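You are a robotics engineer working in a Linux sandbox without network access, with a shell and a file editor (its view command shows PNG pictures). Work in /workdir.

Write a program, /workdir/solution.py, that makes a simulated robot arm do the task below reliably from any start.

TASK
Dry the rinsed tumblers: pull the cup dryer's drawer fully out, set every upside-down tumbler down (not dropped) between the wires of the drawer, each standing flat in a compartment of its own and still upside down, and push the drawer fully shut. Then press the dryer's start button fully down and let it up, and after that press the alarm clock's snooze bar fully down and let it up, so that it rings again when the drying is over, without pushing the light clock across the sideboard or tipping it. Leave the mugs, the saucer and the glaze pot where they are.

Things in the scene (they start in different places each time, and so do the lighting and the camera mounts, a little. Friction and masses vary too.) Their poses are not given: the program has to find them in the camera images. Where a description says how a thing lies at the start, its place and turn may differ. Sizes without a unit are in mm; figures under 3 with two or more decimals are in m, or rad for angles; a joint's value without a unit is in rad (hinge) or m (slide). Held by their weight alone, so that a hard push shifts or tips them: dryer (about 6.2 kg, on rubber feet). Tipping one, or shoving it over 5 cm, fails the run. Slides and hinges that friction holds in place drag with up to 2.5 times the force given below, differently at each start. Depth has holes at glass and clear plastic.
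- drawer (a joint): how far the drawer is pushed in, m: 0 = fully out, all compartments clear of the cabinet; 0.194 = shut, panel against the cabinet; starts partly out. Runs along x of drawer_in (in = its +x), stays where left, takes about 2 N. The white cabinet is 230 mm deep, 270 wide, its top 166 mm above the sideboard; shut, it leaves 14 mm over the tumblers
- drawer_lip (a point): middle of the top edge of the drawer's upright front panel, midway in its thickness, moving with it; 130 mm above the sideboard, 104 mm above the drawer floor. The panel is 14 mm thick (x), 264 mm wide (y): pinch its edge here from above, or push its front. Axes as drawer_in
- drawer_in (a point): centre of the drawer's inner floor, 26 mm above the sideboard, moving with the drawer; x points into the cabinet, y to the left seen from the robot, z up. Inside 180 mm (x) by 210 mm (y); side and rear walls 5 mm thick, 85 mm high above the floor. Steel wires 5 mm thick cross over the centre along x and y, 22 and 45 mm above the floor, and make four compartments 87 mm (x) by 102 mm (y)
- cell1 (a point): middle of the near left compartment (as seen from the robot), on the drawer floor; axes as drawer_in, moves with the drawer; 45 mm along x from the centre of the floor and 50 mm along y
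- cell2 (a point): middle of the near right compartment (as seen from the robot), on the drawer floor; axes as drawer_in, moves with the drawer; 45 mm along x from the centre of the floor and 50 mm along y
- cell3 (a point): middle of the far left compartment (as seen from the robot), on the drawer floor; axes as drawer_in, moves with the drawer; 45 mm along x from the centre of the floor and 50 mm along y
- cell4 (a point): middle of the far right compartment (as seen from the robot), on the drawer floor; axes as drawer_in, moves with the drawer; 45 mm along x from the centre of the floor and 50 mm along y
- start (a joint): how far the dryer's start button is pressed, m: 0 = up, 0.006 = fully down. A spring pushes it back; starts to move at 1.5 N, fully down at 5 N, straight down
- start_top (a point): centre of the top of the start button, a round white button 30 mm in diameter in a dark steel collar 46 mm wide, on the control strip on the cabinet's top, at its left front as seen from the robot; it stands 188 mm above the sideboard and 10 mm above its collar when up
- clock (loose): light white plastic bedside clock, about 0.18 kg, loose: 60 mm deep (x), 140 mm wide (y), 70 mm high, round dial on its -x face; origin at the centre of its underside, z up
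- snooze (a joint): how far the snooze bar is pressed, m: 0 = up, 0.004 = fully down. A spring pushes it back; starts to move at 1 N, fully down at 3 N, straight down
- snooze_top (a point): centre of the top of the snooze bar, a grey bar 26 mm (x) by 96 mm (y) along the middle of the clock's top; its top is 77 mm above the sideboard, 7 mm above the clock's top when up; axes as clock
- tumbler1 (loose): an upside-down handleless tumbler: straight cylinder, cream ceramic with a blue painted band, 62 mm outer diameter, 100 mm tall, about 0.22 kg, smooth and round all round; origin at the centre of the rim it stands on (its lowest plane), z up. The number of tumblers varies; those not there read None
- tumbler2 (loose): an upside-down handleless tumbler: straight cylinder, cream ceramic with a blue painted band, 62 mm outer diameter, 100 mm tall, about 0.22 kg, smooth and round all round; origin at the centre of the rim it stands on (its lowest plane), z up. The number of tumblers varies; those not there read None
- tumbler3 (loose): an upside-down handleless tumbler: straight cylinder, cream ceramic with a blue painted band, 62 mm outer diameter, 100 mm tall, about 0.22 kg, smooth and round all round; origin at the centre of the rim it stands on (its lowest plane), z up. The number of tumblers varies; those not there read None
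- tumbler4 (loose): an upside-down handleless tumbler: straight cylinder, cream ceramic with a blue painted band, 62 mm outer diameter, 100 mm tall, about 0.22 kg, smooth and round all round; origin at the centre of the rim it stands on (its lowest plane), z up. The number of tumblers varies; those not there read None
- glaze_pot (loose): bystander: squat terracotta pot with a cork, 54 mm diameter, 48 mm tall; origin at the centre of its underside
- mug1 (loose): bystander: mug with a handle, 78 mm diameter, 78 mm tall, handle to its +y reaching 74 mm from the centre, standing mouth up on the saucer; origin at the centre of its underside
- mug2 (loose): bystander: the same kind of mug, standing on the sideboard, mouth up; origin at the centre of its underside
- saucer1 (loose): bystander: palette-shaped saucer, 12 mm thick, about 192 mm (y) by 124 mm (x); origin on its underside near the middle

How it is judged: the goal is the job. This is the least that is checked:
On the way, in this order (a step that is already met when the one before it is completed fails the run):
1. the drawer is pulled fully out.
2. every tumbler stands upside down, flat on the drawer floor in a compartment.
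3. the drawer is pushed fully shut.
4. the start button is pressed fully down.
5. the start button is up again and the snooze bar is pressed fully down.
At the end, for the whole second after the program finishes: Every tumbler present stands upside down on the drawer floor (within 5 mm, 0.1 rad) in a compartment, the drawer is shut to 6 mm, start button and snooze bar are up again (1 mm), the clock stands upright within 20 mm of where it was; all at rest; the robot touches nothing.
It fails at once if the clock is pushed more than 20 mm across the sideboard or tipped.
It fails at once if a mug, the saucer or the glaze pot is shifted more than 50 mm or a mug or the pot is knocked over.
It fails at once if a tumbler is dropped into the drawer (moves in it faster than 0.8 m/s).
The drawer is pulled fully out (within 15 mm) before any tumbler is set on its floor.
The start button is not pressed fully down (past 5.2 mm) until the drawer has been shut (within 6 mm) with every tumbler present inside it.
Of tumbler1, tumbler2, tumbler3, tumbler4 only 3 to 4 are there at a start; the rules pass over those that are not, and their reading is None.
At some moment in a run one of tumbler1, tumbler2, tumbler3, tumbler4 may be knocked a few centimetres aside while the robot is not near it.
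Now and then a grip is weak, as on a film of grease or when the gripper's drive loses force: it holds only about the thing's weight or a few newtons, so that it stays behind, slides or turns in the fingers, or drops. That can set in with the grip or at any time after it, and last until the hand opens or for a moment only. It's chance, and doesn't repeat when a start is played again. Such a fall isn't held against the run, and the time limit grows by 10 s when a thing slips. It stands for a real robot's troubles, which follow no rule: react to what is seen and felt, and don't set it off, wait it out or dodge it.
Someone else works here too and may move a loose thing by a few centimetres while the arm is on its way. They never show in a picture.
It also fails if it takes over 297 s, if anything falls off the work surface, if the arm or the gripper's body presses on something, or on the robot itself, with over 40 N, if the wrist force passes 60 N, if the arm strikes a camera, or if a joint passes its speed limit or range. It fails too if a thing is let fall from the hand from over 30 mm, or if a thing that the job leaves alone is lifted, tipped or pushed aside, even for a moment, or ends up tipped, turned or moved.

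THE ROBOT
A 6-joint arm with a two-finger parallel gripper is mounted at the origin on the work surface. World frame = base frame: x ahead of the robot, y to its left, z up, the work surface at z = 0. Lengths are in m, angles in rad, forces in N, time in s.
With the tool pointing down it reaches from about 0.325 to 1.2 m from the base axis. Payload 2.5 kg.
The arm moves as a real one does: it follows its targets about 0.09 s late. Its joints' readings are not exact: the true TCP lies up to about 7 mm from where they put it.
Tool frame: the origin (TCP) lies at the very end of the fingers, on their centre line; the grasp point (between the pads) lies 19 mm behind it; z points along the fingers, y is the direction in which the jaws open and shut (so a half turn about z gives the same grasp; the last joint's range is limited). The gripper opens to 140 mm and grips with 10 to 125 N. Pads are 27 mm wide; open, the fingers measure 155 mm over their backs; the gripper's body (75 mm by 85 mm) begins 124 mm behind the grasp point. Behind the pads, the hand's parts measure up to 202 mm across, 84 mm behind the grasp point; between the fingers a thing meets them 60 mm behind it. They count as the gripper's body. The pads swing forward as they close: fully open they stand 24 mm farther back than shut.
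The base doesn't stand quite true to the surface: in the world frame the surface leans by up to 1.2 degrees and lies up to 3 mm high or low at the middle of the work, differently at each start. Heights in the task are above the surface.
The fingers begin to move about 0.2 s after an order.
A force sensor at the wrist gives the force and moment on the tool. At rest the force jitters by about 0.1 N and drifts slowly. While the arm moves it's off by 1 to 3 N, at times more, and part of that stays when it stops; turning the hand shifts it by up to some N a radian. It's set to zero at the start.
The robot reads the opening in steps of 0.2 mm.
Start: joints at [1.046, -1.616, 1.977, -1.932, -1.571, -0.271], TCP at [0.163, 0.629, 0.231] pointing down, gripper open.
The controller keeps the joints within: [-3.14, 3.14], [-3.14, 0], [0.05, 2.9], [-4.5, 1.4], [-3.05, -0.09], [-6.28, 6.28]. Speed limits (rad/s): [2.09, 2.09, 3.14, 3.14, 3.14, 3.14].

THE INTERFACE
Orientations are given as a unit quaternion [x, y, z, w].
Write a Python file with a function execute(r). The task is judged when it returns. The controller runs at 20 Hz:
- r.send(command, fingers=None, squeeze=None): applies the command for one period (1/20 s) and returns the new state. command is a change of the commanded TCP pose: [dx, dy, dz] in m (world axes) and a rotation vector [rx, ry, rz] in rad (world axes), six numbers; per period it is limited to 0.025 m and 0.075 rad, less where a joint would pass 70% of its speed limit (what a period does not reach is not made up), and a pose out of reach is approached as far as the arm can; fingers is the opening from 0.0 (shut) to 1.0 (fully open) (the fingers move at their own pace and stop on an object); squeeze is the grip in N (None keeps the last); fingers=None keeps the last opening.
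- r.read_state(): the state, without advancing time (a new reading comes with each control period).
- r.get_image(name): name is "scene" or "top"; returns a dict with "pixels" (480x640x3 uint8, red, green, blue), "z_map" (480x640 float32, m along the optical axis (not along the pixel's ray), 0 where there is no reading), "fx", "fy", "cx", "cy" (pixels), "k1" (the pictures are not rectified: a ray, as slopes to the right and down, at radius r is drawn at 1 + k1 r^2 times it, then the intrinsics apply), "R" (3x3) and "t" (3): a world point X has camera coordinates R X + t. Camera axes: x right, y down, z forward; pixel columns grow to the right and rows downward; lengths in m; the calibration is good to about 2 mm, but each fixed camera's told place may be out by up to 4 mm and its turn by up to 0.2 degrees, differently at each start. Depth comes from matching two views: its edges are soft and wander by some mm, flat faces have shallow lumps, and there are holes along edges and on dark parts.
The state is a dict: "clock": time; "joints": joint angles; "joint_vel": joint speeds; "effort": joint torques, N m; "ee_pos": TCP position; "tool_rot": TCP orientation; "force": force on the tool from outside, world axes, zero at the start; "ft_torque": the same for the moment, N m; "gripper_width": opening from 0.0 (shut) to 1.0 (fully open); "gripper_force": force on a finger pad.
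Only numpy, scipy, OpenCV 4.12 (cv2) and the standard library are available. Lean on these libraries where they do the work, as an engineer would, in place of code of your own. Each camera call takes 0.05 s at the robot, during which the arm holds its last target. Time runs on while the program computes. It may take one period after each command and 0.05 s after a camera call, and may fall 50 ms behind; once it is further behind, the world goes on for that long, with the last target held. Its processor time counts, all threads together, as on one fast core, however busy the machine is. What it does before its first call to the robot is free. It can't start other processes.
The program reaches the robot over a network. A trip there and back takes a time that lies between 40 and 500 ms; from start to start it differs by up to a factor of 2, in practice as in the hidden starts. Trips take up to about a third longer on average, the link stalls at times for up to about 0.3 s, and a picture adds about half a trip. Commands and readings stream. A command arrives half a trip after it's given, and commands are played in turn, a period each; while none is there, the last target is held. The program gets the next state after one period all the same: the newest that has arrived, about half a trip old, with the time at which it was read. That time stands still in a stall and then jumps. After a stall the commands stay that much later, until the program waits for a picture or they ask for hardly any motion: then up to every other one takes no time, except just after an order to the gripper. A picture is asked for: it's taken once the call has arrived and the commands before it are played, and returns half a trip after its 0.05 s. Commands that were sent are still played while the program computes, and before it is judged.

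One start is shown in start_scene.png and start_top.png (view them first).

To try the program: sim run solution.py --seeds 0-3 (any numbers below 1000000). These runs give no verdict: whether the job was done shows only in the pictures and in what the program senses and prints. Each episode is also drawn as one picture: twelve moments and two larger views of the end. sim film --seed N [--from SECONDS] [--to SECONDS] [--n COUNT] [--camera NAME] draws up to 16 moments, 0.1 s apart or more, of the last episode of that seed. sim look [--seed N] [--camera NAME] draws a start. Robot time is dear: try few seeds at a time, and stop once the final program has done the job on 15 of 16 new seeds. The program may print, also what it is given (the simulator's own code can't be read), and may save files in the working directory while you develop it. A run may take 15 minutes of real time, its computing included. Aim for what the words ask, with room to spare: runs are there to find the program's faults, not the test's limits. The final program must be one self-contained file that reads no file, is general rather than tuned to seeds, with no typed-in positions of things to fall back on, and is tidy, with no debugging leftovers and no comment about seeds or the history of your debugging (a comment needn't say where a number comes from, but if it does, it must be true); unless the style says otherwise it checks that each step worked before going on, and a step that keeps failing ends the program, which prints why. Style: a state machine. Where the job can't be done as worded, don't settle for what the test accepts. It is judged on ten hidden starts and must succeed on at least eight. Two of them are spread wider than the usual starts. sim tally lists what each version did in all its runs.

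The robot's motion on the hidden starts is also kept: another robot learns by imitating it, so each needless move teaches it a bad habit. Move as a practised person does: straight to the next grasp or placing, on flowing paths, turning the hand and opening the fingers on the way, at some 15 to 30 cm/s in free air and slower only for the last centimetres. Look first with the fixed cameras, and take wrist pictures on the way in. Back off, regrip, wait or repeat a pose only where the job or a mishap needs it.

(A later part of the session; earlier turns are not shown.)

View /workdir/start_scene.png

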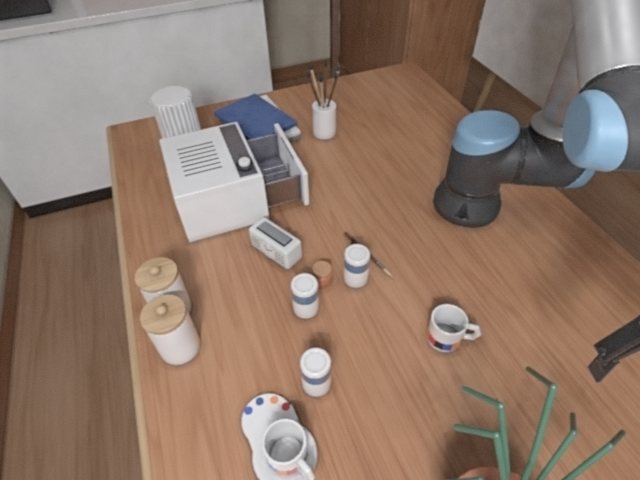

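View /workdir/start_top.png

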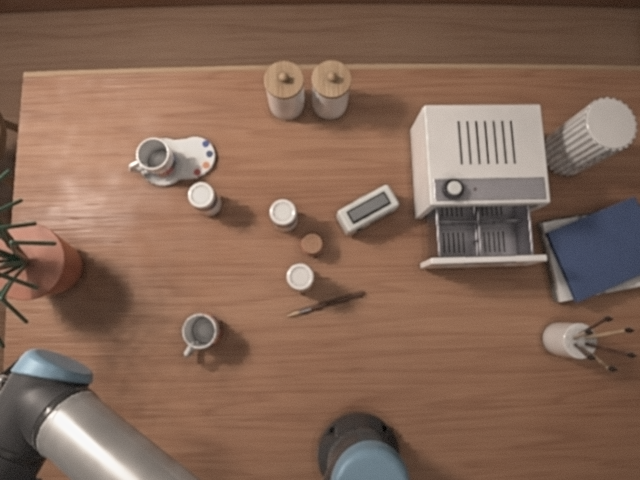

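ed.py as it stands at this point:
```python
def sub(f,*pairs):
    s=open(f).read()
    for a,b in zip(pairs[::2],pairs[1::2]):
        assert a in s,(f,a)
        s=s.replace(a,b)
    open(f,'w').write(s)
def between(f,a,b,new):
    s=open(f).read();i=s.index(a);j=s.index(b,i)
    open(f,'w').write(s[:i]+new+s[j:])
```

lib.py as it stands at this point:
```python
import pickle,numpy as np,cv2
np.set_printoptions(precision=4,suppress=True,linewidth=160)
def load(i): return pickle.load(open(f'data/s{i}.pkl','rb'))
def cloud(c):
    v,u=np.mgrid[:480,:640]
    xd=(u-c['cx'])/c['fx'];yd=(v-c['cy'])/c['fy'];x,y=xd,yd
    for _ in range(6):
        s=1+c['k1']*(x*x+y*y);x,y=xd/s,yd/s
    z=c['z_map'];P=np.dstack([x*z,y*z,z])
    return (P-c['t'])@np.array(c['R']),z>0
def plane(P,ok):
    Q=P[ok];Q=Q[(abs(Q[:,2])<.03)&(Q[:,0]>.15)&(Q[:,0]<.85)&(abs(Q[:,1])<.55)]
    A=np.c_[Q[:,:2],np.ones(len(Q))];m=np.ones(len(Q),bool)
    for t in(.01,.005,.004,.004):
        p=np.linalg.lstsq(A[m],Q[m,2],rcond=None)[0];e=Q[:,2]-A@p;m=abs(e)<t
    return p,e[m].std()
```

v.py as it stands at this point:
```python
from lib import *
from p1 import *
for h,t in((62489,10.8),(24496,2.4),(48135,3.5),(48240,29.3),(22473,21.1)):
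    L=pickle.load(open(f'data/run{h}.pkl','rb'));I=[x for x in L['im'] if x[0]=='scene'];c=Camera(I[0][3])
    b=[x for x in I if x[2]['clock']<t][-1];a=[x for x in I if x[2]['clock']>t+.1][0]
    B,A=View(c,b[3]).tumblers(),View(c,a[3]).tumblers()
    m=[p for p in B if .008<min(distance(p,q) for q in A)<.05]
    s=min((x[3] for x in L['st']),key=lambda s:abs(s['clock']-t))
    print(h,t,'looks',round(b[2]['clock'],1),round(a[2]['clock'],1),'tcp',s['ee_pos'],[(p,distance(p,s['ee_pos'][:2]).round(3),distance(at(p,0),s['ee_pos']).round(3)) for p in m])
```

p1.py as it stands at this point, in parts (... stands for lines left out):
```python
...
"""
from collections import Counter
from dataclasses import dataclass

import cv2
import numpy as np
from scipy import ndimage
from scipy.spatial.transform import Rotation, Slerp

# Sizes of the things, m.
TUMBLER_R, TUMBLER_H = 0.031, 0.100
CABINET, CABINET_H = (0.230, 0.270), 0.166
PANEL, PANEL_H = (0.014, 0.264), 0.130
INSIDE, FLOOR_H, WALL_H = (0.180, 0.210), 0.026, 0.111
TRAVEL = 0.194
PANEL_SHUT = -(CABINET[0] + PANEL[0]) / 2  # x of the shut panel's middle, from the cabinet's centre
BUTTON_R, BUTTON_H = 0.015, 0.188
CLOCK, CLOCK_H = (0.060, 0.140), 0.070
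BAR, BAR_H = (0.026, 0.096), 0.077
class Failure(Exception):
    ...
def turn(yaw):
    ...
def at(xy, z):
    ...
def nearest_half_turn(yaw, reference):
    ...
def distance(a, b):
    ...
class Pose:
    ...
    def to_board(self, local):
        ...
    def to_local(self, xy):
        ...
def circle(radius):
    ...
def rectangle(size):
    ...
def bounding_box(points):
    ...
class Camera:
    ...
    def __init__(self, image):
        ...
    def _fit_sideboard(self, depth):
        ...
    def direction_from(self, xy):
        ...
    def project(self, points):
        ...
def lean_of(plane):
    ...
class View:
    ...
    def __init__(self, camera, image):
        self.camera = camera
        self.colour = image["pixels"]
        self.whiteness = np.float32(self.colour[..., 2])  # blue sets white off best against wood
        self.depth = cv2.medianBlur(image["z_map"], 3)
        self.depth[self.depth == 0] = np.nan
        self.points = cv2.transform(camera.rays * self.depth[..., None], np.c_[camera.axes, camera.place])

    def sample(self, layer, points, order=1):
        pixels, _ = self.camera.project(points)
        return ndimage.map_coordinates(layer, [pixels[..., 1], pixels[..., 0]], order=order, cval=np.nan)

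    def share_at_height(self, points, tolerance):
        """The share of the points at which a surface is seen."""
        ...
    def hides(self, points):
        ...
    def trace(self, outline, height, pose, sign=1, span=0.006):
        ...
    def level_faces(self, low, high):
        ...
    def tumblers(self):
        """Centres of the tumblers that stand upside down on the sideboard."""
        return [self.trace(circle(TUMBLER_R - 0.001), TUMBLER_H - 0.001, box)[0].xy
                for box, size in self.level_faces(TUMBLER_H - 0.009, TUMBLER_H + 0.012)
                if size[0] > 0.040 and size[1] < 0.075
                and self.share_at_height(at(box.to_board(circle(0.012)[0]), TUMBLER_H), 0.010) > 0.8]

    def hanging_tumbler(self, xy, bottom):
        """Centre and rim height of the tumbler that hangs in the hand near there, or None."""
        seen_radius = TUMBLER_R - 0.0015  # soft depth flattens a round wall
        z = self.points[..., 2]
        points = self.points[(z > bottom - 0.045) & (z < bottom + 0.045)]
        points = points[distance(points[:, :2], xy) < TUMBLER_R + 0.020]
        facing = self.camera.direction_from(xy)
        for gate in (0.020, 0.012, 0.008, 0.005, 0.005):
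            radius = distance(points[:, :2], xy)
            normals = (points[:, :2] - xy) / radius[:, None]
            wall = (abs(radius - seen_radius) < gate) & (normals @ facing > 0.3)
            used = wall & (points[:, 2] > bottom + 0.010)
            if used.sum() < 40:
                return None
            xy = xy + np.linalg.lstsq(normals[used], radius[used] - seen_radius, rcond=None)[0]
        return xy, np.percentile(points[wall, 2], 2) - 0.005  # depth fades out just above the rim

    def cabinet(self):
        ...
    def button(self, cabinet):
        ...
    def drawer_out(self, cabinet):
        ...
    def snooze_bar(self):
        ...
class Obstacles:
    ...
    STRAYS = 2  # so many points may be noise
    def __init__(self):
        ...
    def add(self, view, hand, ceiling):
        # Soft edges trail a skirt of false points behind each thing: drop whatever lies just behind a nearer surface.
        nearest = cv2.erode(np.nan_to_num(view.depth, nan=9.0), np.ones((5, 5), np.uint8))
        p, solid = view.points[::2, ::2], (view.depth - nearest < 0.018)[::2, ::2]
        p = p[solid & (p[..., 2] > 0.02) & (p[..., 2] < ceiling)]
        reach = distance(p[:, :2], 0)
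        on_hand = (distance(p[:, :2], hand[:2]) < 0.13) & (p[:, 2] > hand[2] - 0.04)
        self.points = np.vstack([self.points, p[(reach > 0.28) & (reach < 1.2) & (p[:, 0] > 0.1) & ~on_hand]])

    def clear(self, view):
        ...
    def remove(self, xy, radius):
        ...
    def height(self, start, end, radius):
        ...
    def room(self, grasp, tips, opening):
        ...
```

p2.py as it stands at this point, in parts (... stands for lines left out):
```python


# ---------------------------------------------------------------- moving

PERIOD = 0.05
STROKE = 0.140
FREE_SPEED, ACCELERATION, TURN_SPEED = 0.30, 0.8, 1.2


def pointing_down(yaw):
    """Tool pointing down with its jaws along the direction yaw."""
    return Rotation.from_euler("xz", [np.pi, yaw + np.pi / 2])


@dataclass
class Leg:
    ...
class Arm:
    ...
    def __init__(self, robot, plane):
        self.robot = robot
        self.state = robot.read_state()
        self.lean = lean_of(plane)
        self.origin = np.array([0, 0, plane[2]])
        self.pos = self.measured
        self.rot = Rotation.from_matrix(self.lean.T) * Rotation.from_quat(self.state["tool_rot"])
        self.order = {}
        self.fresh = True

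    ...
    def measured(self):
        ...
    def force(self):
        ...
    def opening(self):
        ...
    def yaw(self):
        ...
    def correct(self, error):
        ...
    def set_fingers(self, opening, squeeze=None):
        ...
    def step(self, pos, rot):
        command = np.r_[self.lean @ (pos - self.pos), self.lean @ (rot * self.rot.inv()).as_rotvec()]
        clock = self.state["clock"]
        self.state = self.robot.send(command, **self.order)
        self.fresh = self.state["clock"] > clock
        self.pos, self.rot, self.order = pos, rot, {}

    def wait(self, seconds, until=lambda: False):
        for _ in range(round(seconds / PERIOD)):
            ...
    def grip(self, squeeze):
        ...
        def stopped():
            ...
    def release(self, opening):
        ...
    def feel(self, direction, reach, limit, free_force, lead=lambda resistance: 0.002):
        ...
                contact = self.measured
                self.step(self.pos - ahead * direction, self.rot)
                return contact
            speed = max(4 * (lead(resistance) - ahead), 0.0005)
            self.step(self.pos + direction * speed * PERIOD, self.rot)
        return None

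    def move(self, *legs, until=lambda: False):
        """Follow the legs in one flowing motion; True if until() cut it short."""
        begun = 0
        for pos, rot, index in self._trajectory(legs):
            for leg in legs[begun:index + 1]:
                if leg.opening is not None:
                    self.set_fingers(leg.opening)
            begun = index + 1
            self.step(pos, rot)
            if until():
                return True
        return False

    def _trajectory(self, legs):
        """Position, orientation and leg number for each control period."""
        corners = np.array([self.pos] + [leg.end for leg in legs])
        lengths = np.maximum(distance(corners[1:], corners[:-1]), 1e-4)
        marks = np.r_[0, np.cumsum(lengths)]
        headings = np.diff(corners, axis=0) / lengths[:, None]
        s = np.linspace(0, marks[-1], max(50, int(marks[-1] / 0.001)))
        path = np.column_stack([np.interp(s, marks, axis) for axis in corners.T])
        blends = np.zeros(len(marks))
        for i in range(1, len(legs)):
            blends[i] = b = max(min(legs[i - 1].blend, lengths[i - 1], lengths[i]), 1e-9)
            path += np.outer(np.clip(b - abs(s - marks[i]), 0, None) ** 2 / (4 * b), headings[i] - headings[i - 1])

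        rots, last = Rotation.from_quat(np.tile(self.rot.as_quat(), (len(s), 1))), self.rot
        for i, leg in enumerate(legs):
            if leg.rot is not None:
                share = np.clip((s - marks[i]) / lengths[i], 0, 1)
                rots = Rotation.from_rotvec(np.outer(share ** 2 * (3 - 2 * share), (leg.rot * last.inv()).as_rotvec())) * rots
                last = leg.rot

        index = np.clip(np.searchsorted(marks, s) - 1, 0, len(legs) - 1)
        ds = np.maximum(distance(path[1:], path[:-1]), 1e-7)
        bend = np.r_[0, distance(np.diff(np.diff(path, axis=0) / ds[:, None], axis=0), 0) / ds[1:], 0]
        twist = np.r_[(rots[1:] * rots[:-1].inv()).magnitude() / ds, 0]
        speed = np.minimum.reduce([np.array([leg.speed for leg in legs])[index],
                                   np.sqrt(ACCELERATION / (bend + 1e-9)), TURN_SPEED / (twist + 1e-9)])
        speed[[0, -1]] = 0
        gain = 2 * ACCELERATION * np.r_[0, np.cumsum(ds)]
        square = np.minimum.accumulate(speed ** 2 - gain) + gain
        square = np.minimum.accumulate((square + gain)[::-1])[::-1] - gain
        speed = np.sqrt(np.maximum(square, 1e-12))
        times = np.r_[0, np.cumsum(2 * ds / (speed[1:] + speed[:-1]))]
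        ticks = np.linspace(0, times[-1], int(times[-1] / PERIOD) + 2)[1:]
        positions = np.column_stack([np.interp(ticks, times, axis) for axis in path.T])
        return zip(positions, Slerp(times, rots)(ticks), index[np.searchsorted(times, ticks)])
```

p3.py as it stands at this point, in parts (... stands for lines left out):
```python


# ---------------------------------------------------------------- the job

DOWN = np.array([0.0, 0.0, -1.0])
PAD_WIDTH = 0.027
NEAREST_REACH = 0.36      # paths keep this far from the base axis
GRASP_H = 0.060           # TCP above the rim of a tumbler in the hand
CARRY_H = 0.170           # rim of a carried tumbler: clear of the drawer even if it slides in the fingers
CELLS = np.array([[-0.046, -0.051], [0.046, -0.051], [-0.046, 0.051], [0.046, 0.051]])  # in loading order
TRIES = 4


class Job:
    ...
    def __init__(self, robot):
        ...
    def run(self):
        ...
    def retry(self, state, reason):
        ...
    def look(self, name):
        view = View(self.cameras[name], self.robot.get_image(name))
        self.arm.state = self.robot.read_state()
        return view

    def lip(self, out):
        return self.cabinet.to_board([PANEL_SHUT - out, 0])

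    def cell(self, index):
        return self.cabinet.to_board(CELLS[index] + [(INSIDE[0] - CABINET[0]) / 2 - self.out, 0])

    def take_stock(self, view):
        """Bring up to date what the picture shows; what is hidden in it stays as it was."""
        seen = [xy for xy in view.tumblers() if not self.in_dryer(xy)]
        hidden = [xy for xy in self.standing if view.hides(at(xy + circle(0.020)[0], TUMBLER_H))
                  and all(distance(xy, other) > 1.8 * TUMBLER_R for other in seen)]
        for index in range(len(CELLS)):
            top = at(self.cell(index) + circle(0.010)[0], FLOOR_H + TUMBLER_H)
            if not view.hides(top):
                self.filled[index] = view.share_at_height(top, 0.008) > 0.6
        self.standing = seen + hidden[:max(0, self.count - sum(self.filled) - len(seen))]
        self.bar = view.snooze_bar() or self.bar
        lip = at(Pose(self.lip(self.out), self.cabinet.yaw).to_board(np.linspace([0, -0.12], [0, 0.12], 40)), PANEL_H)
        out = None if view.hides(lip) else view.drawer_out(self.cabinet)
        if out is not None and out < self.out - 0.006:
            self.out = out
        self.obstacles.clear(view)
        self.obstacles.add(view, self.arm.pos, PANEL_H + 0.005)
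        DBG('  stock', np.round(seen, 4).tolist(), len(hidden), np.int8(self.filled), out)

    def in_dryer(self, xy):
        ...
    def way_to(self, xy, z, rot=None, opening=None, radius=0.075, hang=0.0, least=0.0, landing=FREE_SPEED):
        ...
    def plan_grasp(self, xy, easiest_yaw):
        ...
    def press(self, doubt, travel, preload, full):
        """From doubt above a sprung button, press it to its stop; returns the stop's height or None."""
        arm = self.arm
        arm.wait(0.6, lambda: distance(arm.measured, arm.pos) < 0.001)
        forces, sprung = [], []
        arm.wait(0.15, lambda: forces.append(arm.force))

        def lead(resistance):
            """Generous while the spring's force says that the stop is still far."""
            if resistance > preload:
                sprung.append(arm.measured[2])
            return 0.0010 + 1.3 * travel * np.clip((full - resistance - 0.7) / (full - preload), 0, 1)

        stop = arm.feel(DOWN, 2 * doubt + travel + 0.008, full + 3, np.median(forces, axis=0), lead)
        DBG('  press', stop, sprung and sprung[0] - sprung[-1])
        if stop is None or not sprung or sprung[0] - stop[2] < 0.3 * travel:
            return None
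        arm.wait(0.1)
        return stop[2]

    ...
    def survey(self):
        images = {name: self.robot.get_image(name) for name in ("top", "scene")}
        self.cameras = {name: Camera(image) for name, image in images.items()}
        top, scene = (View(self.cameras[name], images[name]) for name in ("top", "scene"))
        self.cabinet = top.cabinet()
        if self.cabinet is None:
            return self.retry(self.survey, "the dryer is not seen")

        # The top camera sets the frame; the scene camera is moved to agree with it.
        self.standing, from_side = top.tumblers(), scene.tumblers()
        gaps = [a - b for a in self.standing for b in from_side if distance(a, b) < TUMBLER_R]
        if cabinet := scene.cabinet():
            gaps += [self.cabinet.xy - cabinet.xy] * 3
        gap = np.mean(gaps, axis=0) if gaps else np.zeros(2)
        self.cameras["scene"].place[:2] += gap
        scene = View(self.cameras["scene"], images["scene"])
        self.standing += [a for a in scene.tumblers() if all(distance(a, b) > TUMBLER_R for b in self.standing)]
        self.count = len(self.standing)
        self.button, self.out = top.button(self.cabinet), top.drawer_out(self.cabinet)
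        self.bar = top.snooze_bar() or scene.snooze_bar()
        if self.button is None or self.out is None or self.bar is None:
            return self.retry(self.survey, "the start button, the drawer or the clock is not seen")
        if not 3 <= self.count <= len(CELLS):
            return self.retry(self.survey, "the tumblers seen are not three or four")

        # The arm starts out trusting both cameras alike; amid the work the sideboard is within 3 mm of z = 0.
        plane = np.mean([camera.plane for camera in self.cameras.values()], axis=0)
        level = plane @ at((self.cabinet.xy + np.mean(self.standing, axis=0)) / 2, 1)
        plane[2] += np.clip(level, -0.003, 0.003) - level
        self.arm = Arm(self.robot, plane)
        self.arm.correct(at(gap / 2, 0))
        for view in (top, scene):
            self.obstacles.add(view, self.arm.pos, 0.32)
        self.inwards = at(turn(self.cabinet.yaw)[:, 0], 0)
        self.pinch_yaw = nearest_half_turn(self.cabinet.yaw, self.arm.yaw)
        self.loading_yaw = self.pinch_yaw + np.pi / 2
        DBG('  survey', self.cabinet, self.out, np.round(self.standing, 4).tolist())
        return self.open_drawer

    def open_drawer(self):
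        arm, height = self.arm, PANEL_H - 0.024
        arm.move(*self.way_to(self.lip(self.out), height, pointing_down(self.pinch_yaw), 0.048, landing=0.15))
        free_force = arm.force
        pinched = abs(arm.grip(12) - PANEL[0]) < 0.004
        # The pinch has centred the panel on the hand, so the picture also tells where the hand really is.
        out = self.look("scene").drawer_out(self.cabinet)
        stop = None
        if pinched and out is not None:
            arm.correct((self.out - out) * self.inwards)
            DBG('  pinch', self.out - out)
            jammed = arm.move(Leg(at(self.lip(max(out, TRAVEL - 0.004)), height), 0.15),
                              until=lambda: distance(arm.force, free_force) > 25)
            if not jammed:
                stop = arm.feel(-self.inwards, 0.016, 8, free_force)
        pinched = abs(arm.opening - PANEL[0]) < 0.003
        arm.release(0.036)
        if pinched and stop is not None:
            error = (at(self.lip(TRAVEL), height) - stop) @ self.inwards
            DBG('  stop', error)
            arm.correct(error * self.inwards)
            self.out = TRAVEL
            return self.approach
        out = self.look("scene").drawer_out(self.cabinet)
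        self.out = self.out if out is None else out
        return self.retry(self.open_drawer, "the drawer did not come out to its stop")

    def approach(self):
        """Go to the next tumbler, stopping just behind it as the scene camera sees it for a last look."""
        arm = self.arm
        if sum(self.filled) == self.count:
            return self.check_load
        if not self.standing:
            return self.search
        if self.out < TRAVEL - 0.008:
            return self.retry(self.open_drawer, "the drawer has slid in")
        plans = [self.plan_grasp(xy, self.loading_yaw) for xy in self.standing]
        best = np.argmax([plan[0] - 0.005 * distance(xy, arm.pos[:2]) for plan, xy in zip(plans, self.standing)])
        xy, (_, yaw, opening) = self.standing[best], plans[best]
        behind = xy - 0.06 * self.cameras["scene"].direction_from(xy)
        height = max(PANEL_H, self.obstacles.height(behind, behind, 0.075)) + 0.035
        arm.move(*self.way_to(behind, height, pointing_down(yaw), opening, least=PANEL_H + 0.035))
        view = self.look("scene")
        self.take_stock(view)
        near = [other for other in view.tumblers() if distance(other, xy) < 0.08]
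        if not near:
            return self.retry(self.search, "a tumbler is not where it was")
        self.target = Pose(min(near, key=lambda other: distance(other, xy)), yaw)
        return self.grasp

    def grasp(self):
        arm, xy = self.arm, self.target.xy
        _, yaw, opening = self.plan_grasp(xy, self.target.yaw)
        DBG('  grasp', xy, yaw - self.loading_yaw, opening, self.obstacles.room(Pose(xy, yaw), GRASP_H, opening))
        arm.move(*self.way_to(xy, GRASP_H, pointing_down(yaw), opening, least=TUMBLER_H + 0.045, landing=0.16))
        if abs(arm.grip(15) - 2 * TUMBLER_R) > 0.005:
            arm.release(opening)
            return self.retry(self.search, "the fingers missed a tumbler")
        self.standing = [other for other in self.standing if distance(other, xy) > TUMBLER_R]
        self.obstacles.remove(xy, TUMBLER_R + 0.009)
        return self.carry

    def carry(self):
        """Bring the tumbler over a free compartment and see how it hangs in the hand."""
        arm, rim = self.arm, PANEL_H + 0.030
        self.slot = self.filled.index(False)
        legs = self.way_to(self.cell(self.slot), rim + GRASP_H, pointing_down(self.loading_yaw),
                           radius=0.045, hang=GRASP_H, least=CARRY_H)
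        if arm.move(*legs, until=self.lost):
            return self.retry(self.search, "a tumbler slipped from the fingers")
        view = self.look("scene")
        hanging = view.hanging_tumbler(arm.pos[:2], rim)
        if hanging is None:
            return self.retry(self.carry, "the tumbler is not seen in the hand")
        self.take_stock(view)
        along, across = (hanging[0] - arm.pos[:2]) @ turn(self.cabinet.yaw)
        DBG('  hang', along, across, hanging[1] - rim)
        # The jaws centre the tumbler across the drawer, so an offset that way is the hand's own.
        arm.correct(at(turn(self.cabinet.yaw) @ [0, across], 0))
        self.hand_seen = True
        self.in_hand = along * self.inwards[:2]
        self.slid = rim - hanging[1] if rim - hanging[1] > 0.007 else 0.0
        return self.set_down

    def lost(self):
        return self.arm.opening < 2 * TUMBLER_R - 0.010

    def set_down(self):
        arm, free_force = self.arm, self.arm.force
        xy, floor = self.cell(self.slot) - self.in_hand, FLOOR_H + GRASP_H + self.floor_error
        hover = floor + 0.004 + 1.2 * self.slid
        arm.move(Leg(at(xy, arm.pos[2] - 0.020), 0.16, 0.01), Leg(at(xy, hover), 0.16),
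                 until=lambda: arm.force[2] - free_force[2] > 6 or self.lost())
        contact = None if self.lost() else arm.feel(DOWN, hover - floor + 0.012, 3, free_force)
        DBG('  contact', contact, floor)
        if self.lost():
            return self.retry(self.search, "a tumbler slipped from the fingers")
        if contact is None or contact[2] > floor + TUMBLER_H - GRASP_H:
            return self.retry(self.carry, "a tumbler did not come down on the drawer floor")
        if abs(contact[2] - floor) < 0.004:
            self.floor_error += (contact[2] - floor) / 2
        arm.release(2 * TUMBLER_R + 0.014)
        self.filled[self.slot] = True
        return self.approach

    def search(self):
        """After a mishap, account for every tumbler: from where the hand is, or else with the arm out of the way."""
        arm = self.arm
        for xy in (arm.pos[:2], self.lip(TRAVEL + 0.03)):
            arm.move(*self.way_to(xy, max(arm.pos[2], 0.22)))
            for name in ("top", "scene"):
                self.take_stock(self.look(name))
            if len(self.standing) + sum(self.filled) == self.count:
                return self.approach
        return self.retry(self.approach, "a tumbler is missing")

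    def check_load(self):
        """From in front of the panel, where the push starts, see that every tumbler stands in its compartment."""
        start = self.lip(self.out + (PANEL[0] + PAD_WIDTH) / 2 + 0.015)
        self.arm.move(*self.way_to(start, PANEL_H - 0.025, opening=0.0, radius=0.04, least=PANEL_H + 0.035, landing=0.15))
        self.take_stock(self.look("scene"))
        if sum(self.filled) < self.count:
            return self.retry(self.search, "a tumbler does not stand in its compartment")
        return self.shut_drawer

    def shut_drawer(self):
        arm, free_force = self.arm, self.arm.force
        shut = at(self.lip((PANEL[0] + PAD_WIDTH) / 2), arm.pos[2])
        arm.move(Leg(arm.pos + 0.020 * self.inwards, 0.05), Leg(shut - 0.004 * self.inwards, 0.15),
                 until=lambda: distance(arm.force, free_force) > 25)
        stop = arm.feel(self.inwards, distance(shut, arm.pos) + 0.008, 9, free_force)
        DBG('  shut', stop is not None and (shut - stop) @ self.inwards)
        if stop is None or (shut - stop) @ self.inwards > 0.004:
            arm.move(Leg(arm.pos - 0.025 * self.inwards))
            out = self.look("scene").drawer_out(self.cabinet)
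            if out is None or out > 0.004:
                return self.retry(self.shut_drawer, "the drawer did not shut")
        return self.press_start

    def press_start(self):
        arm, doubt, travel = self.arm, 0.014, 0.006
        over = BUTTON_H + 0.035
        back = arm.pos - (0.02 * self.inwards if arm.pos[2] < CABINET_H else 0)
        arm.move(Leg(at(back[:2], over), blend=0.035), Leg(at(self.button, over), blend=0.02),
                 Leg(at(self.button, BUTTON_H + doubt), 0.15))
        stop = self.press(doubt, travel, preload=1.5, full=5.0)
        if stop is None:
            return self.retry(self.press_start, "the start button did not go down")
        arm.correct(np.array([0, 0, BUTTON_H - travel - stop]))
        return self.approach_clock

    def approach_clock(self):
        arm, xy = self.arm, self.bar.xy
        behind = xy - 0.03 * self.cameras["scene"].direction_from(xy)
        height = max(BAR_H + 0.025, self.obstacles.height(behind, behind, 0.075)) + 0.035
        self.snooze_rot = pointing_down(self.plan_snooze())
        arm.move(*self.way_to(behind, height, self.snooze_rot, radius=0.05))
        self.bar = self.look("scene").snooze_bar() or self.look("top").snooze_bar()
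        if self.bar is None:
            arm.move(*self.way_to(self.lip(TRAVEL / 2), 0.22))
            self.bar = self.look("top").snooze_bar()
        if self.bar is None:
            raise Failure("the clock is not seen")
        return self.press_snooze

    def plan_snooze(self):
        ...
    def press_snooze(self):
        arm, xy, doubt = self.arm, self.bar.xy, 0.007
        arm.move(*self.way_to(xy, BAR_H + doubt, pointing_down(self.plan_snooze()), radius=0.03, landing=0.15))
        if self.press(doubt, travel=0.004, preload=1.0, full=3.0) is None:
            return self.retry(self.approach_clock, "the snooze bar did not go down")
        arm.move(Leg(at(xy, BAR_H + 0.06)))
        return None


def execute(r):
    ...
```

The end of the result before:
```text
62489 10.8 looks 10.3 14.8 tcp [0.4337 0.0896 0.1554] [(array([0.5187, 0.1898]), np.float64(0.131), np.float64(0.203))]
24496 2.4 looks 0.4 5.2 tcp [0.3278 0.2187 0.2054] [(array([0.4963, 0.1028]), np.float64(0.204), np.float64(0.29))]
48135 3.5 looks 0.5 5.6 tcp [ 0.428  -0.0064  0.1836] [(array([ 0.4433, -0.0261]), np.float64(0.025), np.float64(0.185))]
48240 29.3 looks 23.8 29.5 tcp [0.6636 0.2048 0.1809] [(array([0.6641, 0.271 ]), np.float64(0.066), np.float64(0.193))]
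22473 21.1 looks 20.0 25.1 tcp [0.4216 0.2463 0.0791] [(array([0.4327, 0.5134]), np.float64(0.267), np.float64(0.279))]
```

```bash
cd /workdir; python3 - <<'E'
from ed import *
sub('p1.py','''    def hanging_tumbler(''','''    def tumbler_under_hand(self, xy, others):
        """Centre of the tumbler, partly hidden by the fingers, that stands near xy and is none of the others; or None."""
        points = self.solid_points(0.02, TUMBLER_H + 0.006)
        points = points[distance(points[:, :2], xy) < 0.11]
        on_top = points[:, 2] > TUMBLER_H - 0.007
        for span, step in ((0.076, 0.004), (0.004, 0.001)):
            grid = np.mgrid[-span:span + step / 2:step, -span:span + step / 2:step].reshape(2, -1).T
            centres = xy + grid[distance(grid, 0) <= span]
            gap = cdist(centres, points[:, :2]) - SEEN_R
            top = (gap[:, on_top] < 0).sum(1)
            wall = np.clip(1 - (gap[:, ~on_top] / 0.005) ** 2, 0, 1).sum(1)
            score = (top + wall) * (top > 40) * (wall > 30)
            for other in others:
                score[distance(centres, other) < 1.8 * TUMBLER_R] = 0
            if not score.any():
                return None
            xy = centres[score.argmax()]
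        return xy

    def hanging_tumbler(''',
'''        seen_radius = TUMBLER_R - 0.0015  # soft depth flattens a round wall
''','','seen_radius','SEEN_R',
'CABINET, CABINET_H =',"SEEN_R = TUMBLER_R - 0.002  # soft depth flattens a round wall\nCABINET, CABINET_H =",
'from scipy.spatial.transform','from scipy.spatial.distance import cdist\nfrom scipy.spatial.transform',
'''    def sample(self''','''    def solid_points(self, low, high):
        """Points between two heights, without the false skirt that soft edges trail behind each thing."""
        nearest = cv2.erode(np.nan_to_num(self.depth, nan=9.0), np.ones((5, 5), np.uint8))
        z = self.points[..., 2]
        return self.points[(self.depth - nearest < 0.018) & (z > low) & (z < high)]

    def sample(self''')
between('p1.py','        # Soft edges trail','        reach = distance(p[:, :2], 0)','        p = view.solid_points(0.02, ceiling)[::3]\n')

between('p2.py','    def feel(','    def move(self','''    def settle(self):
        """Let the readings catch up with the target."""
        self.wait(0.8, lambda: distance(self.measured, self.pos) < 0.001)

    def feel(self, direction, reach, limit, free_force, lead=lambda resistance: 0.002):
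        """Creep along a direction until the resistance passes a limit; returns where that was, or None.

        The speed falls to nearly nothing as the target gets lead(resistance) ahead of the latest reading,
        which bounds the overshoot into a hard stop however late the readings are.
        """
        start = self.pos
        while (self.pos - start) @ direction < reach:
            resistance = (free_force - self.force) @ direction
            ahead = (self.pos - self.measured) @ direction
            if resistance > limit and self.slow_readings >= 3:  # a fast arm's own jolts read as force
                contact = self.measured
                self.step(self.pos - min(ahead, 0.02) * direction, self.rot)
                return contact
            speed = max(4 * (lead(resistance) - ahead), 0.0005)
            self.step(self.pos + direction * speed * PERIOD, self.rot)
        return None

    def move_unless(self, blocked, *legs):
        """Follow the legs; if blocked() for longer than a jolt lasts, give way and return where it set in."""
        while self.move(*legs, until=blocked):
            onset, legs = self.measured, legs[-1:]
            if not self.wait(0.3, lambda: not blocked()):
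                self.move(Leg(self.measured))
                return onset
        return None

''')
sub('p2.py','''        clock = self.state["clock"]
''','''        clock, before = self.state["clock"], self.measured
''','''        self.fresh = self.state["clock"] > clock
''','''        self.fresh = self.state["clock"] > clock
        if self.fresh:
            slow = distance(self.measured, before) < 0.035 * (self.state["clock"] - clock)
            self.slow_readings = self.slow_readings + 1 if slow else 0
''','''        self.fresh = True
''','''        self.fresh = True  # whether the last period brought a new reading
        self.slow_readings = 0
''','< 0.035 * (self','< 0.0002 + 0.03 * (self')

between('p3.py','    def open_drawer','    def carry(','''    def open_drawer(self):
        arm, height = self.arm, PANEL_H - 0.024
        if distance(arm.pos, at(self.handle(self.out), height)) > 0.010:
            opening = np.clip(2 * (self.out - 0.035), 0.038, 0.048)  # the inner knuckle has to clear the cabinet
            arm.move(*self.way_to(self.handle(self.out), height, pointing_down(self.pinch_yaw), opening, landing=0.15))

        def pinched():
            return abs(arm.opening - PANEL[0]) < 0.004

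        # The pinch centres the panel on the hand, so a picture then tells where the hand really is.
        arm.grip(12)
        out = self.look("scene").drawer_out(self.cabinet)
        if pinched() and out is not None and abs(self.out - out) < 0.018:
            arm.correct((self.out - out) * self.inwards)
            DBG('  pinch', self.out - out)
        stop = None
        if pinched():
            arm.move_unless(lambda: arm.force @ self.inwards > 15,
                            Leg(at(self.handle(max(self.out, TRAVEL - 0.005)), height), 0.15))
            stop = arm.feel(-self.inwards, 0.017, 8, np.zeros(3))
        error = (at(self.handle(TRAVEL), height) - stop) @ self.inwards if stop is not None and pinched() else np.inf
        arm.release(0.036)
        DBG('  stop', error)
        if abs(error) < 0.012:
            arm.correct(error * self.inwards)
            self.out = TRAVEL
            return self.approach
        self.out = self.look("scene").drawer_out(self.cabinet) or self.out
        return self.retry(self.open_drawer, "the drawer did not come out to its stop")

    def approach(self):
        """Go to just above the next tumbler and take a last look: it may have been moved meanwhile."""
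        arm = self.arm
        if sum(self.filled) >= self.count:
            return self.check_load
        if not self.standing:
            return self.search
        if self.out < TRAVEL - 0.006:
            return self.retry(self.open_drawer, "the drawer has slid in")
        plans = [self.plan_grasp(xy, self.loading_yaw) for xy in self.standing]
        best = np.argmax([plan[0] - 0.005 * distance(xy, arm.pos[:2]) for plan, xy in zip(plans, self.standing)])
        xy, (_, yaw, opening) = self.standing[best], plans[best]
        arm.move(*self.way_to(xy, HOVER_H, pointing_down(yaw), opening, least=PANEL_H + 0.035))
        view = self.look("scene")
        found = view.tumbler_under_hand(xy, self.standing[:best] + self.standing[best + 1:])
        DBG('  found', found is not None and found - xy)
        if found is None:
            return self.retry(self.search, "a tumbler is not where it was")
        if distance(found, xy) > 0.006:
            self.obstacles.remove(xy, TUMBLER_R + 0.009)
            xy = self.standing[best] = found
        self.take_stock(view)
        self.target = Pose(xy, yaw)
        return self.grasp

    def grasp(self):
        arm, xy = self.arm, self.target.xy
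        _, yaw, opening = self.plan_grasp(xy, self.target.yaw)
        DBG('  grasp', xy, self.target.yaw - self.loading_yaw, yaw - self.loading_yaw, opening, self.obstacles.room(Pose(xy, yaw), GRASP_H, opening))
        if distance(xy, arm.pos[:2]) < 0.001 and self.obstacles.room(self.target, GRASP_H, arm.opening) > 0.012:
            arm.move(Leg(at(xy, GRASP_H), 0.16))
        else:
            arm.move(Leg(at(xy, HOVER_H), blend=0.015, rot=pointing_down(yaw), opening=opening), Leg(at(xy, GRASP_H), 0.16))
        if abs(arm.grip(15) - 2 * TUMBLER_R) > 0.005:
            arm.release(opening)
            return self.retry(self.search, "the fingers missed a tumbler")
        self.standing = [other for other in self.standing if distance(other, xy) > TUMBLER_R]
        self.obstacles.remove(xy, TUMBLER_R + 0.009)
        return self.carry

''')
between('p3.py','    def set_down','    def press_start','''    def set_down(self):
        arm, free_force = self.arm, self.arm.force
        xy, floor = self.cell(self.slot) - self.in_hand, FLOOR_H + GRASP_H + self.floor_error + self.slid
        margin = 0.009 if self.slid else 0.004
        onset = arm.move_unless(lambda: arm.force[2] - free_force[2] > 8,
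                                Leg(at(xy, arm.pos[2] - 0.020), 0.16, 0.01), Leg(at(xy, floor + margin), 0.16))
        if onset is not None and onset[2] > floor + 0.035:  # more than it can slide without leaving the fingers
            return self.retry(self.carry, "a tumbler caught on its way into the drawer")
        contact = None if self.lost() else arm.feel(DOWN, arm.pos[2] - floor + 0.008, 3.5, free_force)
        DBG('  contact', contact, floor, onset)
        if self.lost():
            return self.retry(self.search, "a tumbler slipped from the fingers")
        # A weak grip slides on without resistance, but the tumbler's weight still leaves the wrist.
        if contact is None and arm.force[2] - free_force[2] < 1.2:
            return self.retry(self.carry, "a tumbler did not come down on the drawer floor")
        if contact is not None and abs(contact[2] - floor) < 0.004 and not self.slid:
            self.floor_error += (contact[2] - floor) / 2
        arm.release(2 * TUMBLER_R + 0.014)
        self.filled[self.slot] = True
        return self.approach

    def search(self):
        """After a mishap, account for every tumbler: from where the hand is, or else with the arm out of the way."""
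        arm = self.arm
        for xy in (arm.pos[:2], self.handle(TRAVEL + 0.03)):
            arm.move(*self.way_to(xy, max(arm.pos[2], 0.21)))
            for name in ("scene", "top"):
                view = self.look(name)
                self.take_stock(view)
                if len(self.standing) + sum(self.filled) >= self.count:
                    return self.approach
        return self.retry(self.search, "a tumbler stands upside down neither on the sideboard nor in the drawer")

    def check_load(self):
        """From in front of the panel, where the push starts, see that every tumbler stands in its compartment."""
        self.arm.move(*self.way_to(self.handle(self.out + PUSH_GAP + 0.015), PANEL_H - 0.025, pointing_down(self.loading_yaw),
                                   0.0, radius=0.04, least=PANEL_H + 0.035, landing=0.15))
        self.filled = [False] * len(CELLS)
        for name in ("scene", "top"):
            self.take_stock(self.look(name))
            if sum(self.filled) >= self.count and not self.standing:
                return self.shut_drawer
        self.count = min(max(self.count, sum(self.filled) + len(self.standing)), len(CELLS))
        return self.retry(self.search, "a tumbler does not stand in its compartment")

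    def shut_drawer(self):
        arm, free_force = self.arm, self.arm.force
        shut = at(self.handle(PUSH_GAP), arm.pos[2])
        arm.move_unless(lambda: (free_force - arm.force) @ self.inwards > 20,
                        Leg(arm.pos + 0.018 * self.inwards, 0.05), Leg(shut - 0.003 * self.inwards, 0.15))
        stop = arm.feel(self.inwards, distance(shut, arm.pos) + 0.008, 9, free_force)
        DBG('  shut', stop is not None and (shut - stop) @ self.inwards)
        if stop is None or (shut - stop) @ self.inwards > 0.002:
            arm.move(Leg(arm.pos - 0.025 * self.inwards))
            out = self.look("scene").drawer_out(self.cabinet)
            if out is None or out > 0.004:
                return self.retry(self.shut_drawer, "the drawer did not shut")
        return self.press_start

''')
sub('p3.py','''    def cell(self''','''    def handle(self, out):
        """Where the hand works the panel."""
        return self.cabinet.to_board([PANEL_SHUT - out, self.side])

    def cell(self''',
'PAD_WIDTH = 0.027\n','PUSH_GAP = (PANEL[0] + 0.027) / 2  # TCP to the middle of the panel when the edge of a pad touches it\n',
'CARRY_H = ','HOVER_H = 0.120           # TCP for the last look at a tumbler\nCARRY_H = ',
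'''        self.pinch_yaw = near''','''        self.side = 0.0  # the middle of the panel, unless that comes too near the base
        while abs(self.side) < 0.07 and distance(self.handle(TRAVEL + PUSH_GAP + 0.015), 0) < NEAREST_REACH - 0.015:
            self.side += 0.01 * np.sign(self.cabinet.xy[1])
        self.pinch_yaw = near''',
'''        arm.wait(0.6, lambda: distance(arm.measured, arm.pos) < 0.001)
''','''        arm.settle()
''',
'''        if hanging is None:
''','''        if self.lost():
            return self.retry(self.search, "a tumbler slipped from the fingers")
        if hanging is None:
''','if rim - hanging[1] > 0.007','if abs(rim - hanging[1]) > 0.006',
'''        self.snooze_rot = pointing_down(self.plan_snooze())
''','','self.snooze_rot','pointing_down(self.plan_snooze())',
'''        self.standing = seen + hidden''','''        for xy in self.standing:
            if all(distance(xy, other) > 0.006 for other in seen + hidden):
                self.obstacles.remove(xy, TUMBLER_R + 0.009)
        self.standing = seen + hidden''',
'''                view = self.look(name)
                self.take_stock(view)
''','''                self.take_stock(self.look(name))
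''')
E
cat > v.py <<'E'
from lib import *
from p1 import *
import time
L=pickle.load(open('data/run80341.pkl','rb'));I=L['im'];c=Camera(I[1][3]);T=View(c,I[1][3]).tumblers()
for k in(7,13):
    v=View(c,I[k][3]);t=min(T,key=lambda t:distance(t,I[k][2]['ee_pos'][:2]))
    for d in([0,0],[.03,0],[0,-.05]):
        t0=time.time();print(v.tumbler_under_hand(t+d,[o for o in T if o is not t])-t,time.time()-t0)
E=[]
for i in range(12):
    d=load(i)['scene'];v=View(Camera(d),d);T=v.tumblers()
    E+=[v.tumbler_under_hand(t,[o for o in T if o is not t])-t for t in T]
print(np.mean(E,0),np.std(E,0),np.sort(distance(E,0))[-8:])
E
python3 v.py
cat p1.py p2.py > t.py; cat >> t.py <<'E'
class R:
    def read_state(s): return dict(clock=0,ee_pos=np.array([.5,0,.12]),tool_rot=pointing_down(0).as_quat())
a=Arm(R(),np.zeros(3))
for legs in ([Leg(a.pos,blend=.015,rot=pointing_down(1)),Leg(a.pos-[0,0,.06],.16)],[Leg(a.pos)],[Leg(a.pos+[0,0,.05],blend=.05),Leg(a.pos+[0,0,.05],blend=.05,rot=pointing_down(1)),Leg(a.pos)],[Leg(a.pos+[0,0,.05],blend=.05),Leg(a.pos+[0.02,0,.05],blend=.05,rot=pointing_down(1)),Leg(a.pos+[.02,0,0])]):
    T=list(a._trajectory(legs));P=np.array([a.pos]+[t[0] for t in T]);Rr=[a.rot]+[t[1] for t in T]
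    print(len(T),abs(np.diff(P,axis=0)).max(),max((x*y.inv()).magnitude() for x,y in zip(Rr,Rr[1:])),P[:,2].max())
E
python3 t.py
```

```text
[ 0.    -0.001] 0.03367185592651367
[ 0.    -0.001] 0.02527475357055664
[ 0.    -0.001] 0.038797616958618164
[ 0.002 -0.002] 0.013393640518188477
[ 0.002 -0.002] 0.011350870132446289
[ 0.002 -0.002] 0.018320798873901367
[-0.0007 -0.0006] [0.001  0.0014] [0.0032 0.0032 0.0036 0.0036 0.0036 0.0036 0.0041 0.0045]
12 0.007667137038307986 0.9999560884063194 0.12
1 0.0 0.0 0.12
20 0.008912774794021278 0.9994934834096925 0.16954444444444444
34 0.00887473315920484 0.07281016370487559 0.16749364451663015
```

```bash
cd /workdir; python3 - <<'E'
from ed import *
s=open('p2.py').read();i=s.index('    def _trajectory')
open('p2.py','w').write(s[:i]+'''    def _path(self, legs):
        """Closely spaced positions, orientations and leg numbers along the legs, corners rounded."""
        corners, attitudes = np.array([self.pos] + [leg.end for leg in legs]), [self.rot]
        for leg in legs:
            attitudes.append(attitudes[-1] if leg.rot is None else leg.rot)
        turns = np.array([(b * a.inv()).as_rotvec() for a, b in zip(attitudes, attitudes[1:])])
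        lengths = np.hypot(distance(corners[1:], corners[:-1]), TURN_LENGTH * distance(turns, 0)) + 1e-5
        marks = np.r_[0, np.cumsum(lengths)]
        headings = np.diff(corners, axis=0) / lengths[:, None]
        s = np.linspace(0, marks[-1], max(50, int(marks[-1] / 0.001)))
        path = np.column_stack([np.interp(s, marks, axis) for axis in corners.T])
        for i in range(1, len(legs)):
            blend = max(min(legs[i - 1].blend, lengths[i - 1], lengths[i]), 1e-9)
            path += np.outer(np.maximum(blend - abs(s - marks[i]), 0) ** 2 / (4 * blend), headings[i] - headings[i - 1])
        rots = self.rot
        for mark, length, rotvec in zip(marks, lengths, turns):
            share = np.clip((s - mark) / length, 0, 1)
            rots = Rotation.from_rotvec(np.outer(share ** 2 * (3 - 2 * share), rotvec)) * rots
        return path, rots, np.clip(np.searchsorted(marks, s) - 1, 0, len(legs) - 1)

    def _trajectory(self, legs):
        """Position, orientation and leg number for each control period, within the speed and acceleration limits."""
        path, rots, index = self._path(legs)
        angles = (rots[1:] * rots[:-1].inv()).magnitude()
        ds = np.hypot(distance(path[1:], path[:-1]), TURN_LENGTH * angles) + 1e-8
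        bend = np.r_[0, distance(np.diff(np.diff(path, axis=0) / ds[:, None], axis=0), 0) / ds[1:], 0]
        speed = np.minimum.reduce([np.array([leg.speed for leg in legs])[index],
                                   np.sqrt(ACCELERATION / (bend + 1e-9)), TURN_SPEED / (np.r_[angles / ds, 0] + 1e-9)])
        speed[[0, -1]] = 0
        gain = 2 * ACCELERATION * np.r_[0, np.cumsum(ds)]
        square = np.minimum.accumulate(speed ** 2 - gain) + gain
        square = np.minimum.accumulate((square + gain)[::-1])[::-1] - gain
        speed = np.sqrt(np.maximum(square, 1e-12))
        times = np.r_[0, np.cumsum(2 * ds / (speed[1:] + speed[:-1]))]
        ticks = np.linspace(0, times[-1], int(times[-1] / PERIOD) + 2)[1:]
        positions = np.column_stack([np.interp(ticks, times, axis) for axis in path.T])
        return zip(positions, Slerp(times, rots)(ticks), index[np.searchsorted(times, ticks)])
''')
sub('p2.py','0.30, 0.8, 1.2\n','0.30, 0.8, 1.2\nTURN_LENGTH = 0.05  # a radian of turn counts as so much path\n')
E
tail -7 t.py > t2.py; cat p1.py p2.py t2.py > t.py; python3 t.py && cat p1.py p2.py p3.py log.py > dev.py && sim run dev.py --seeds 2 > o.txt;  grep -v -e '  > ' -e drawn o.txt
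```

```text
28 0.007829548687170063 0.05939500708076364 0.12
1 0.0 0.0 0.12
32 0.008461045104248333 0.060065655618733414 0.1637512148238115
32 0.008404015141502075 0.05994870957758286 0.16467881881004903
seed 2: ran (62.95 s, 0.66 s of it while the program computed)
  peaks (forces smoothed over 0.04 s; joint_speed as a share of its limit): {'wrist_N': 23.97, 'joint_speed': 0.53}; upsets: ['tumbler1 was moved 19 mm at 10.4 s', 'tumbler4 knocked at 48.8 s']
  printed:
      survey Pose(xy=array([ 0.6527, -0.2835]), yaw=np.float64(-0.09805106345701736)) 0.0972 [[0.5647, 0.0392], [0.5237, 0.1848], [0.5124, 0.3568], [0.4515, 0.1243]]
      pinch -0.0017
      stop -0.0001
      found [-0.001 -0.002]
      stock [[0.5647, 0.0436], [0.5409, 0.1769], [0.5129, 0.3583]] 1 [0 0 0 0] None
      grasp [0.4515 0.1243] 0.0 0.0 0.1 0.0442
      stock [[0.5654, 0.0449], [0.5411, 0.1769], [0.5123, 0.3577]] 0 [0 0 0 0] None
      hang 0.0001 0.0035 -0.0025
      contact [ 0.384  -0.3084  0.0874] 0.086 None
      found [ 0.    -0.002]
      stock [[0.5653, 0.0438], [0.5128, 0.358]] 1 [1 0 0 0] None
      grasp [0.5411 0.1769] 0.0 0.0 0.1 0.0471
      stock [[0.5653, 0.0446], [0.5121, 0.3575]] 0 [1 0 0 0] 0.1936
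      hang -0.0001 0.0007 0.0003
      contact [ 0.4757 -0.3173  0.0877] 0.0867 None
      found [-0.001 -0.001]
      stock [[0.5644, 0.0424]] 1 [1 1 0 0] 0.1938
      grasp [0.5121 0.3575] 0.0 0.0 0.1 0.0945
      stock [[0.5648, 0.0435]] 0 [1 1 0 0] None
      hang 0.0037 0.0003 -0.0004
      contact [ 0.3902 -0.2063  0.0881] 0.0872 None
      found [-0.002 -0.004]
      stock [[0.5548, 0.0395]] 0 [1 1 1 0] 0.1935
      grasp [0.5648 0.0435] -0.6981 -0.6981 0.1 0.021
      stock [] 0 [1 1 1 0] 0.1934
      hang 0.0042 -0.0003 0.0022
      contact [ 0.4814 -0.2154  0.0871] 0.0876 None
      stock [] 0 [1 1 1 0] 0.1939
      stock [] 0 [1 1 1 1] None
      shut -0.0018
      press [ 0.5802 -0.1907  0.1879] 0.0054
      press [ 0.5747 -0.0518  0.0719] 0.004
    Done.
    log 62489
1 run
```

```bash
cd /workdir; sim run dev.py --seeds 14-19 > o.txt;  grep -v -e '  > ' -e drawn -e stock -e survey o.txt
```

```text
seed 14: ran (53.13 s, 0.41 s of it while the program computed)
  peaks (forces smoothed over 0.04 s; joint_speed as a share of its limit): {'wrist_N': 23.41, 'joint_speed': 0.36}; upsets: ['tumbler4 knocked at 43.7 s']
  printed:
      pinch -0.0053
      stop 0.0008
      found [-0.002  0.001]
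      grasp [0.4807 0.1596] 0.0 0.0 0.1 0.0372
      hang -0.0016 0.0075 0.0004
      contact [ 0.5063 -0.2614  0.0869] 0.086 None
      found [ 0.    -0.001]
      grasp [0.5597 0.2064] 0.0 0.0 0.1 0.0621
      hang 0.0039 -0.0008 -0.0014
      contact [ 0.5924 -0.2536  0.0869] 0.0865 None
      found [ 0.    -0.001]
      grasp [0.5389 0.3659] 0.0 0.0 0.1 0.1086
      hang 0.0018 0.0009 -0.0044
      contact [ 0.4937 -0.1602  0.0869] 0.0867 None
      shut -0.0012
      press [ 0.6751 -0.1103  0.1858] 0.0053
      press [0.5436 0.0413 0.0719] 0.0038
    Done.
    log 67581
seed 15: ran (53.77 s, 0.45 s of it while the program computed)
  peaks (forces smoothed over 0.04 s; joint_speed as a share of its limit): {'wrist_N': 24.87, 'joint_speed': 0.41}; upsets: ['tumbler3 knocked at 30.6 s']
  printed:
      pinch -0.0059
      stop 0.0017
      found [0.001 0.001]
      grasp [0.4457 0.2297] 0.0 0.0 0.1 0.0494
      hang 0.0029 0.0057 -0.0001
      contact [ 0.4326 -0.2741  0.0878] 0.086 None
      found [-0.001  0.001]
      grasp [0.5697 0.2178] 0.0 0.0 0.1 0.0439
      hang 0.0001 -0.001 0.0011
      contact [ 0.5269 -0.2839  0.0878] 0.0869 None
      found [0.    0.001]
      grasp [0.5241 0.344 ] 0.0 0.0 0.1 0.12
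      hang 0.0006 0.0003 0.0008
      contact [ 0.4453 -0.1729  0.0878] 0.0873 None
      shut -0.0013
      press [ 0.6317 -0.1582  0.187 ] 0.0053
      press [0.559  0.0814 0.0715] 0.0028
    Done.
    log 32942
seed 16: ran (69.42 s, 0.75 s of it while the program computed)
  peaks (forces smoothed over 0.04 s; joint_speed as a share of its limit): {'wrist_N': 27.06, 'joint_speed': 0.38}; upsets: ['tumbler1 was moved 20 mm at 2.1 s']
  printed:
      pinch -0.0032
      stop -0.0004
      found [-0.002  0.   ]
      grasp [0.5664 0.0313] 0.0 0.0 0.1 0.0345
      hang 0.0034 0.0063 -0.0018
      contact [ 0.4023 -0.3443  0.0865] 0.086 None
      found [-0.002 -0.001]
      grasp [0.6064 0.2785] 0.0 0.0 0.1 0.0278
      hang 0.0015 -0.0009 0.0012
      contact [ 0.496  -0.3477  0.0864] 0.0862 None
      found [-0.002 -0.001]
      grasp [0.4617 0.3724] 0.0 0.0 0.1 0.0645
      hang 0.0012 -0.0002 0.0009
      contact [ 0.4082 -0.2425  0.0864] 0.0863 None
      found [ 0.    -0.001]
      grasp [0.3497 0.3671] 0.0 0.0 0.1 0.0641
      hang 0.0005 0.0012 0.0013
      contact [ 0.5008 -0.2458  0.0864] 0.0864 None
      shut -0.0016
      press [ 0.5931 -0.215   0.1878] 0.0054
      press [0.6684 0.1159 0.0724] 0.0034
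    Done.
    log 71952
seed 17: ran (53.67 s, 0.53 s of it while the program computed)
  peaks (forces smoothed over 0.04 s; joint_speed as a share of its limit): {'wrist_N': 23.4, 'joint_speed': 0.42}; upsets: ['tumbler3 knocked at 36.0 s']
  printed:
      pinch -0.0028
      stop -0.0026
      found [0. 0.]
      grasp [0.5079 0.0608] 0.0 0.0 0.1 0.028
      hang 0.0014 0.0101 -0.0008
      contact [ 0.4441 -0.2919  0.0868] 0.086 None
      found [-0.001  0.   ]
      grasp [0.4483 0.2017] 0.0 0.0 0.1 0.0969
      hang 0.0024 -0.0027 0.0004
      contact [ 0.5351 -0.2941  0.0868] 0.0864 None
      found [0.002 0.   ]
      grasp [0.635  0.3009] 0.0 0.0 0.1 0.0343
      hang 0.0039 0.0017 -0.0013
      contact [ 0.4439 -0.1899  0.0868] 0.0866 None
      shut -0.0013
      press [ 0.6347 -0.1605  0.1858] 0.0056
      press [0.6251 0.1553 0.072 ] 0.0036
    Done.
    log 57954
seed 18: ran (70.43 s, 0.7 s of it while the program computed)
  peaks (forces smoothed over 0.04 s; joint_speed as a share of its limit): {'wrist_N': 24.58, 'joint_speed': 0.42}; upsets: ['tumbler2 knocked at 7.0 s', 'tumbler1 was moved 35 mm at 12.0 s']
  printed:
      pinch -0.0045
      stop 0.0017
      found [-0.025 -0.038]
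      grasp [0.4377 0.0409] 0.0 0.0 0.1 1.0
      hang 0.0009 0.0071 -0.0016
      contact [ 0.4112 -0.3209  0.087 ] 0.086 None
      found [ 0.    -0.002]
      grasp [0.6031 0.3679] 0.0 0.0 0.1 0.0454
      hang -0.0013 -0.0008 -0.0012
      contact [ 0.5049 -0.3301  0.0876] 0.0865 None
    Trying again: a tumbler stands upside down neither on the sideboard nor in the drawer.
      found [0.001 0.   ]
      grasp [0.496 0.265] 1.2217 1.2217 0.1 0.0625
      hang 0.0025 -0.0028 0.0002
      contact [ 0.4195 -0.2193  0.0873] 0.0871 None
      found [-0.001 -0.003]
      grasp [0.5112 0.3316] 0.0 0.0 0.1 1.0
      hang -0.0023 0.0029 0.0022
      contact [ 0.516  -0.2288  0.0872] 0.0872 None
      shut -0.0014
      press [ 0.6077 -0.2035  0.1897] 0.0059
      press [0.6626 0.1556 0.0716] 0.0037
    Done.
    log 78951
seed 19: ran (51.35 s, 0.41 s of it while the program computed)
  peaks (forces smoothed over 0.04 s; joint_speed as a share of its limit): {'wrist_N': 23.15, 'joint_speed': 0.43}; upsets: ['tumbler4 knocked at 11.0 s']
  printed:
      pinch -0.0021
      stop 0.0004
      found [ 0.001 -0.001]
      grasp [0.3708 0.2335] 0.0 0.0 0.1 0.0546
      hang 0.004 0.0062 0.0005
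      contact [ 0.4294 -0.2886  0.0867] 0.086 None
      found [-0.001 -0.001]
      grasp [0.4737 0.0001] 0.0 0.0 0.1 0.0272
      hang 0.0014 0.0014 -0.0007
      contact [ 0.5235 -0.2985  0.0866] 0.0864 None
      found [-0.001 -0.001]
      grasp [0.5182 0.2869] 0.0 0.0 0.1 0.0396
      hang 0.0029 0.0007 -0.0032
      contact [ 0.4413 -0.1874  0.0866] 0.0865 None
      shut -0.0013
      press [ 0.6294 -0.1723  0.1894] 0.0046
      press [0.5574 0.1333 0.0719] 0.0031
    Done.
    log 38190
6 run
```

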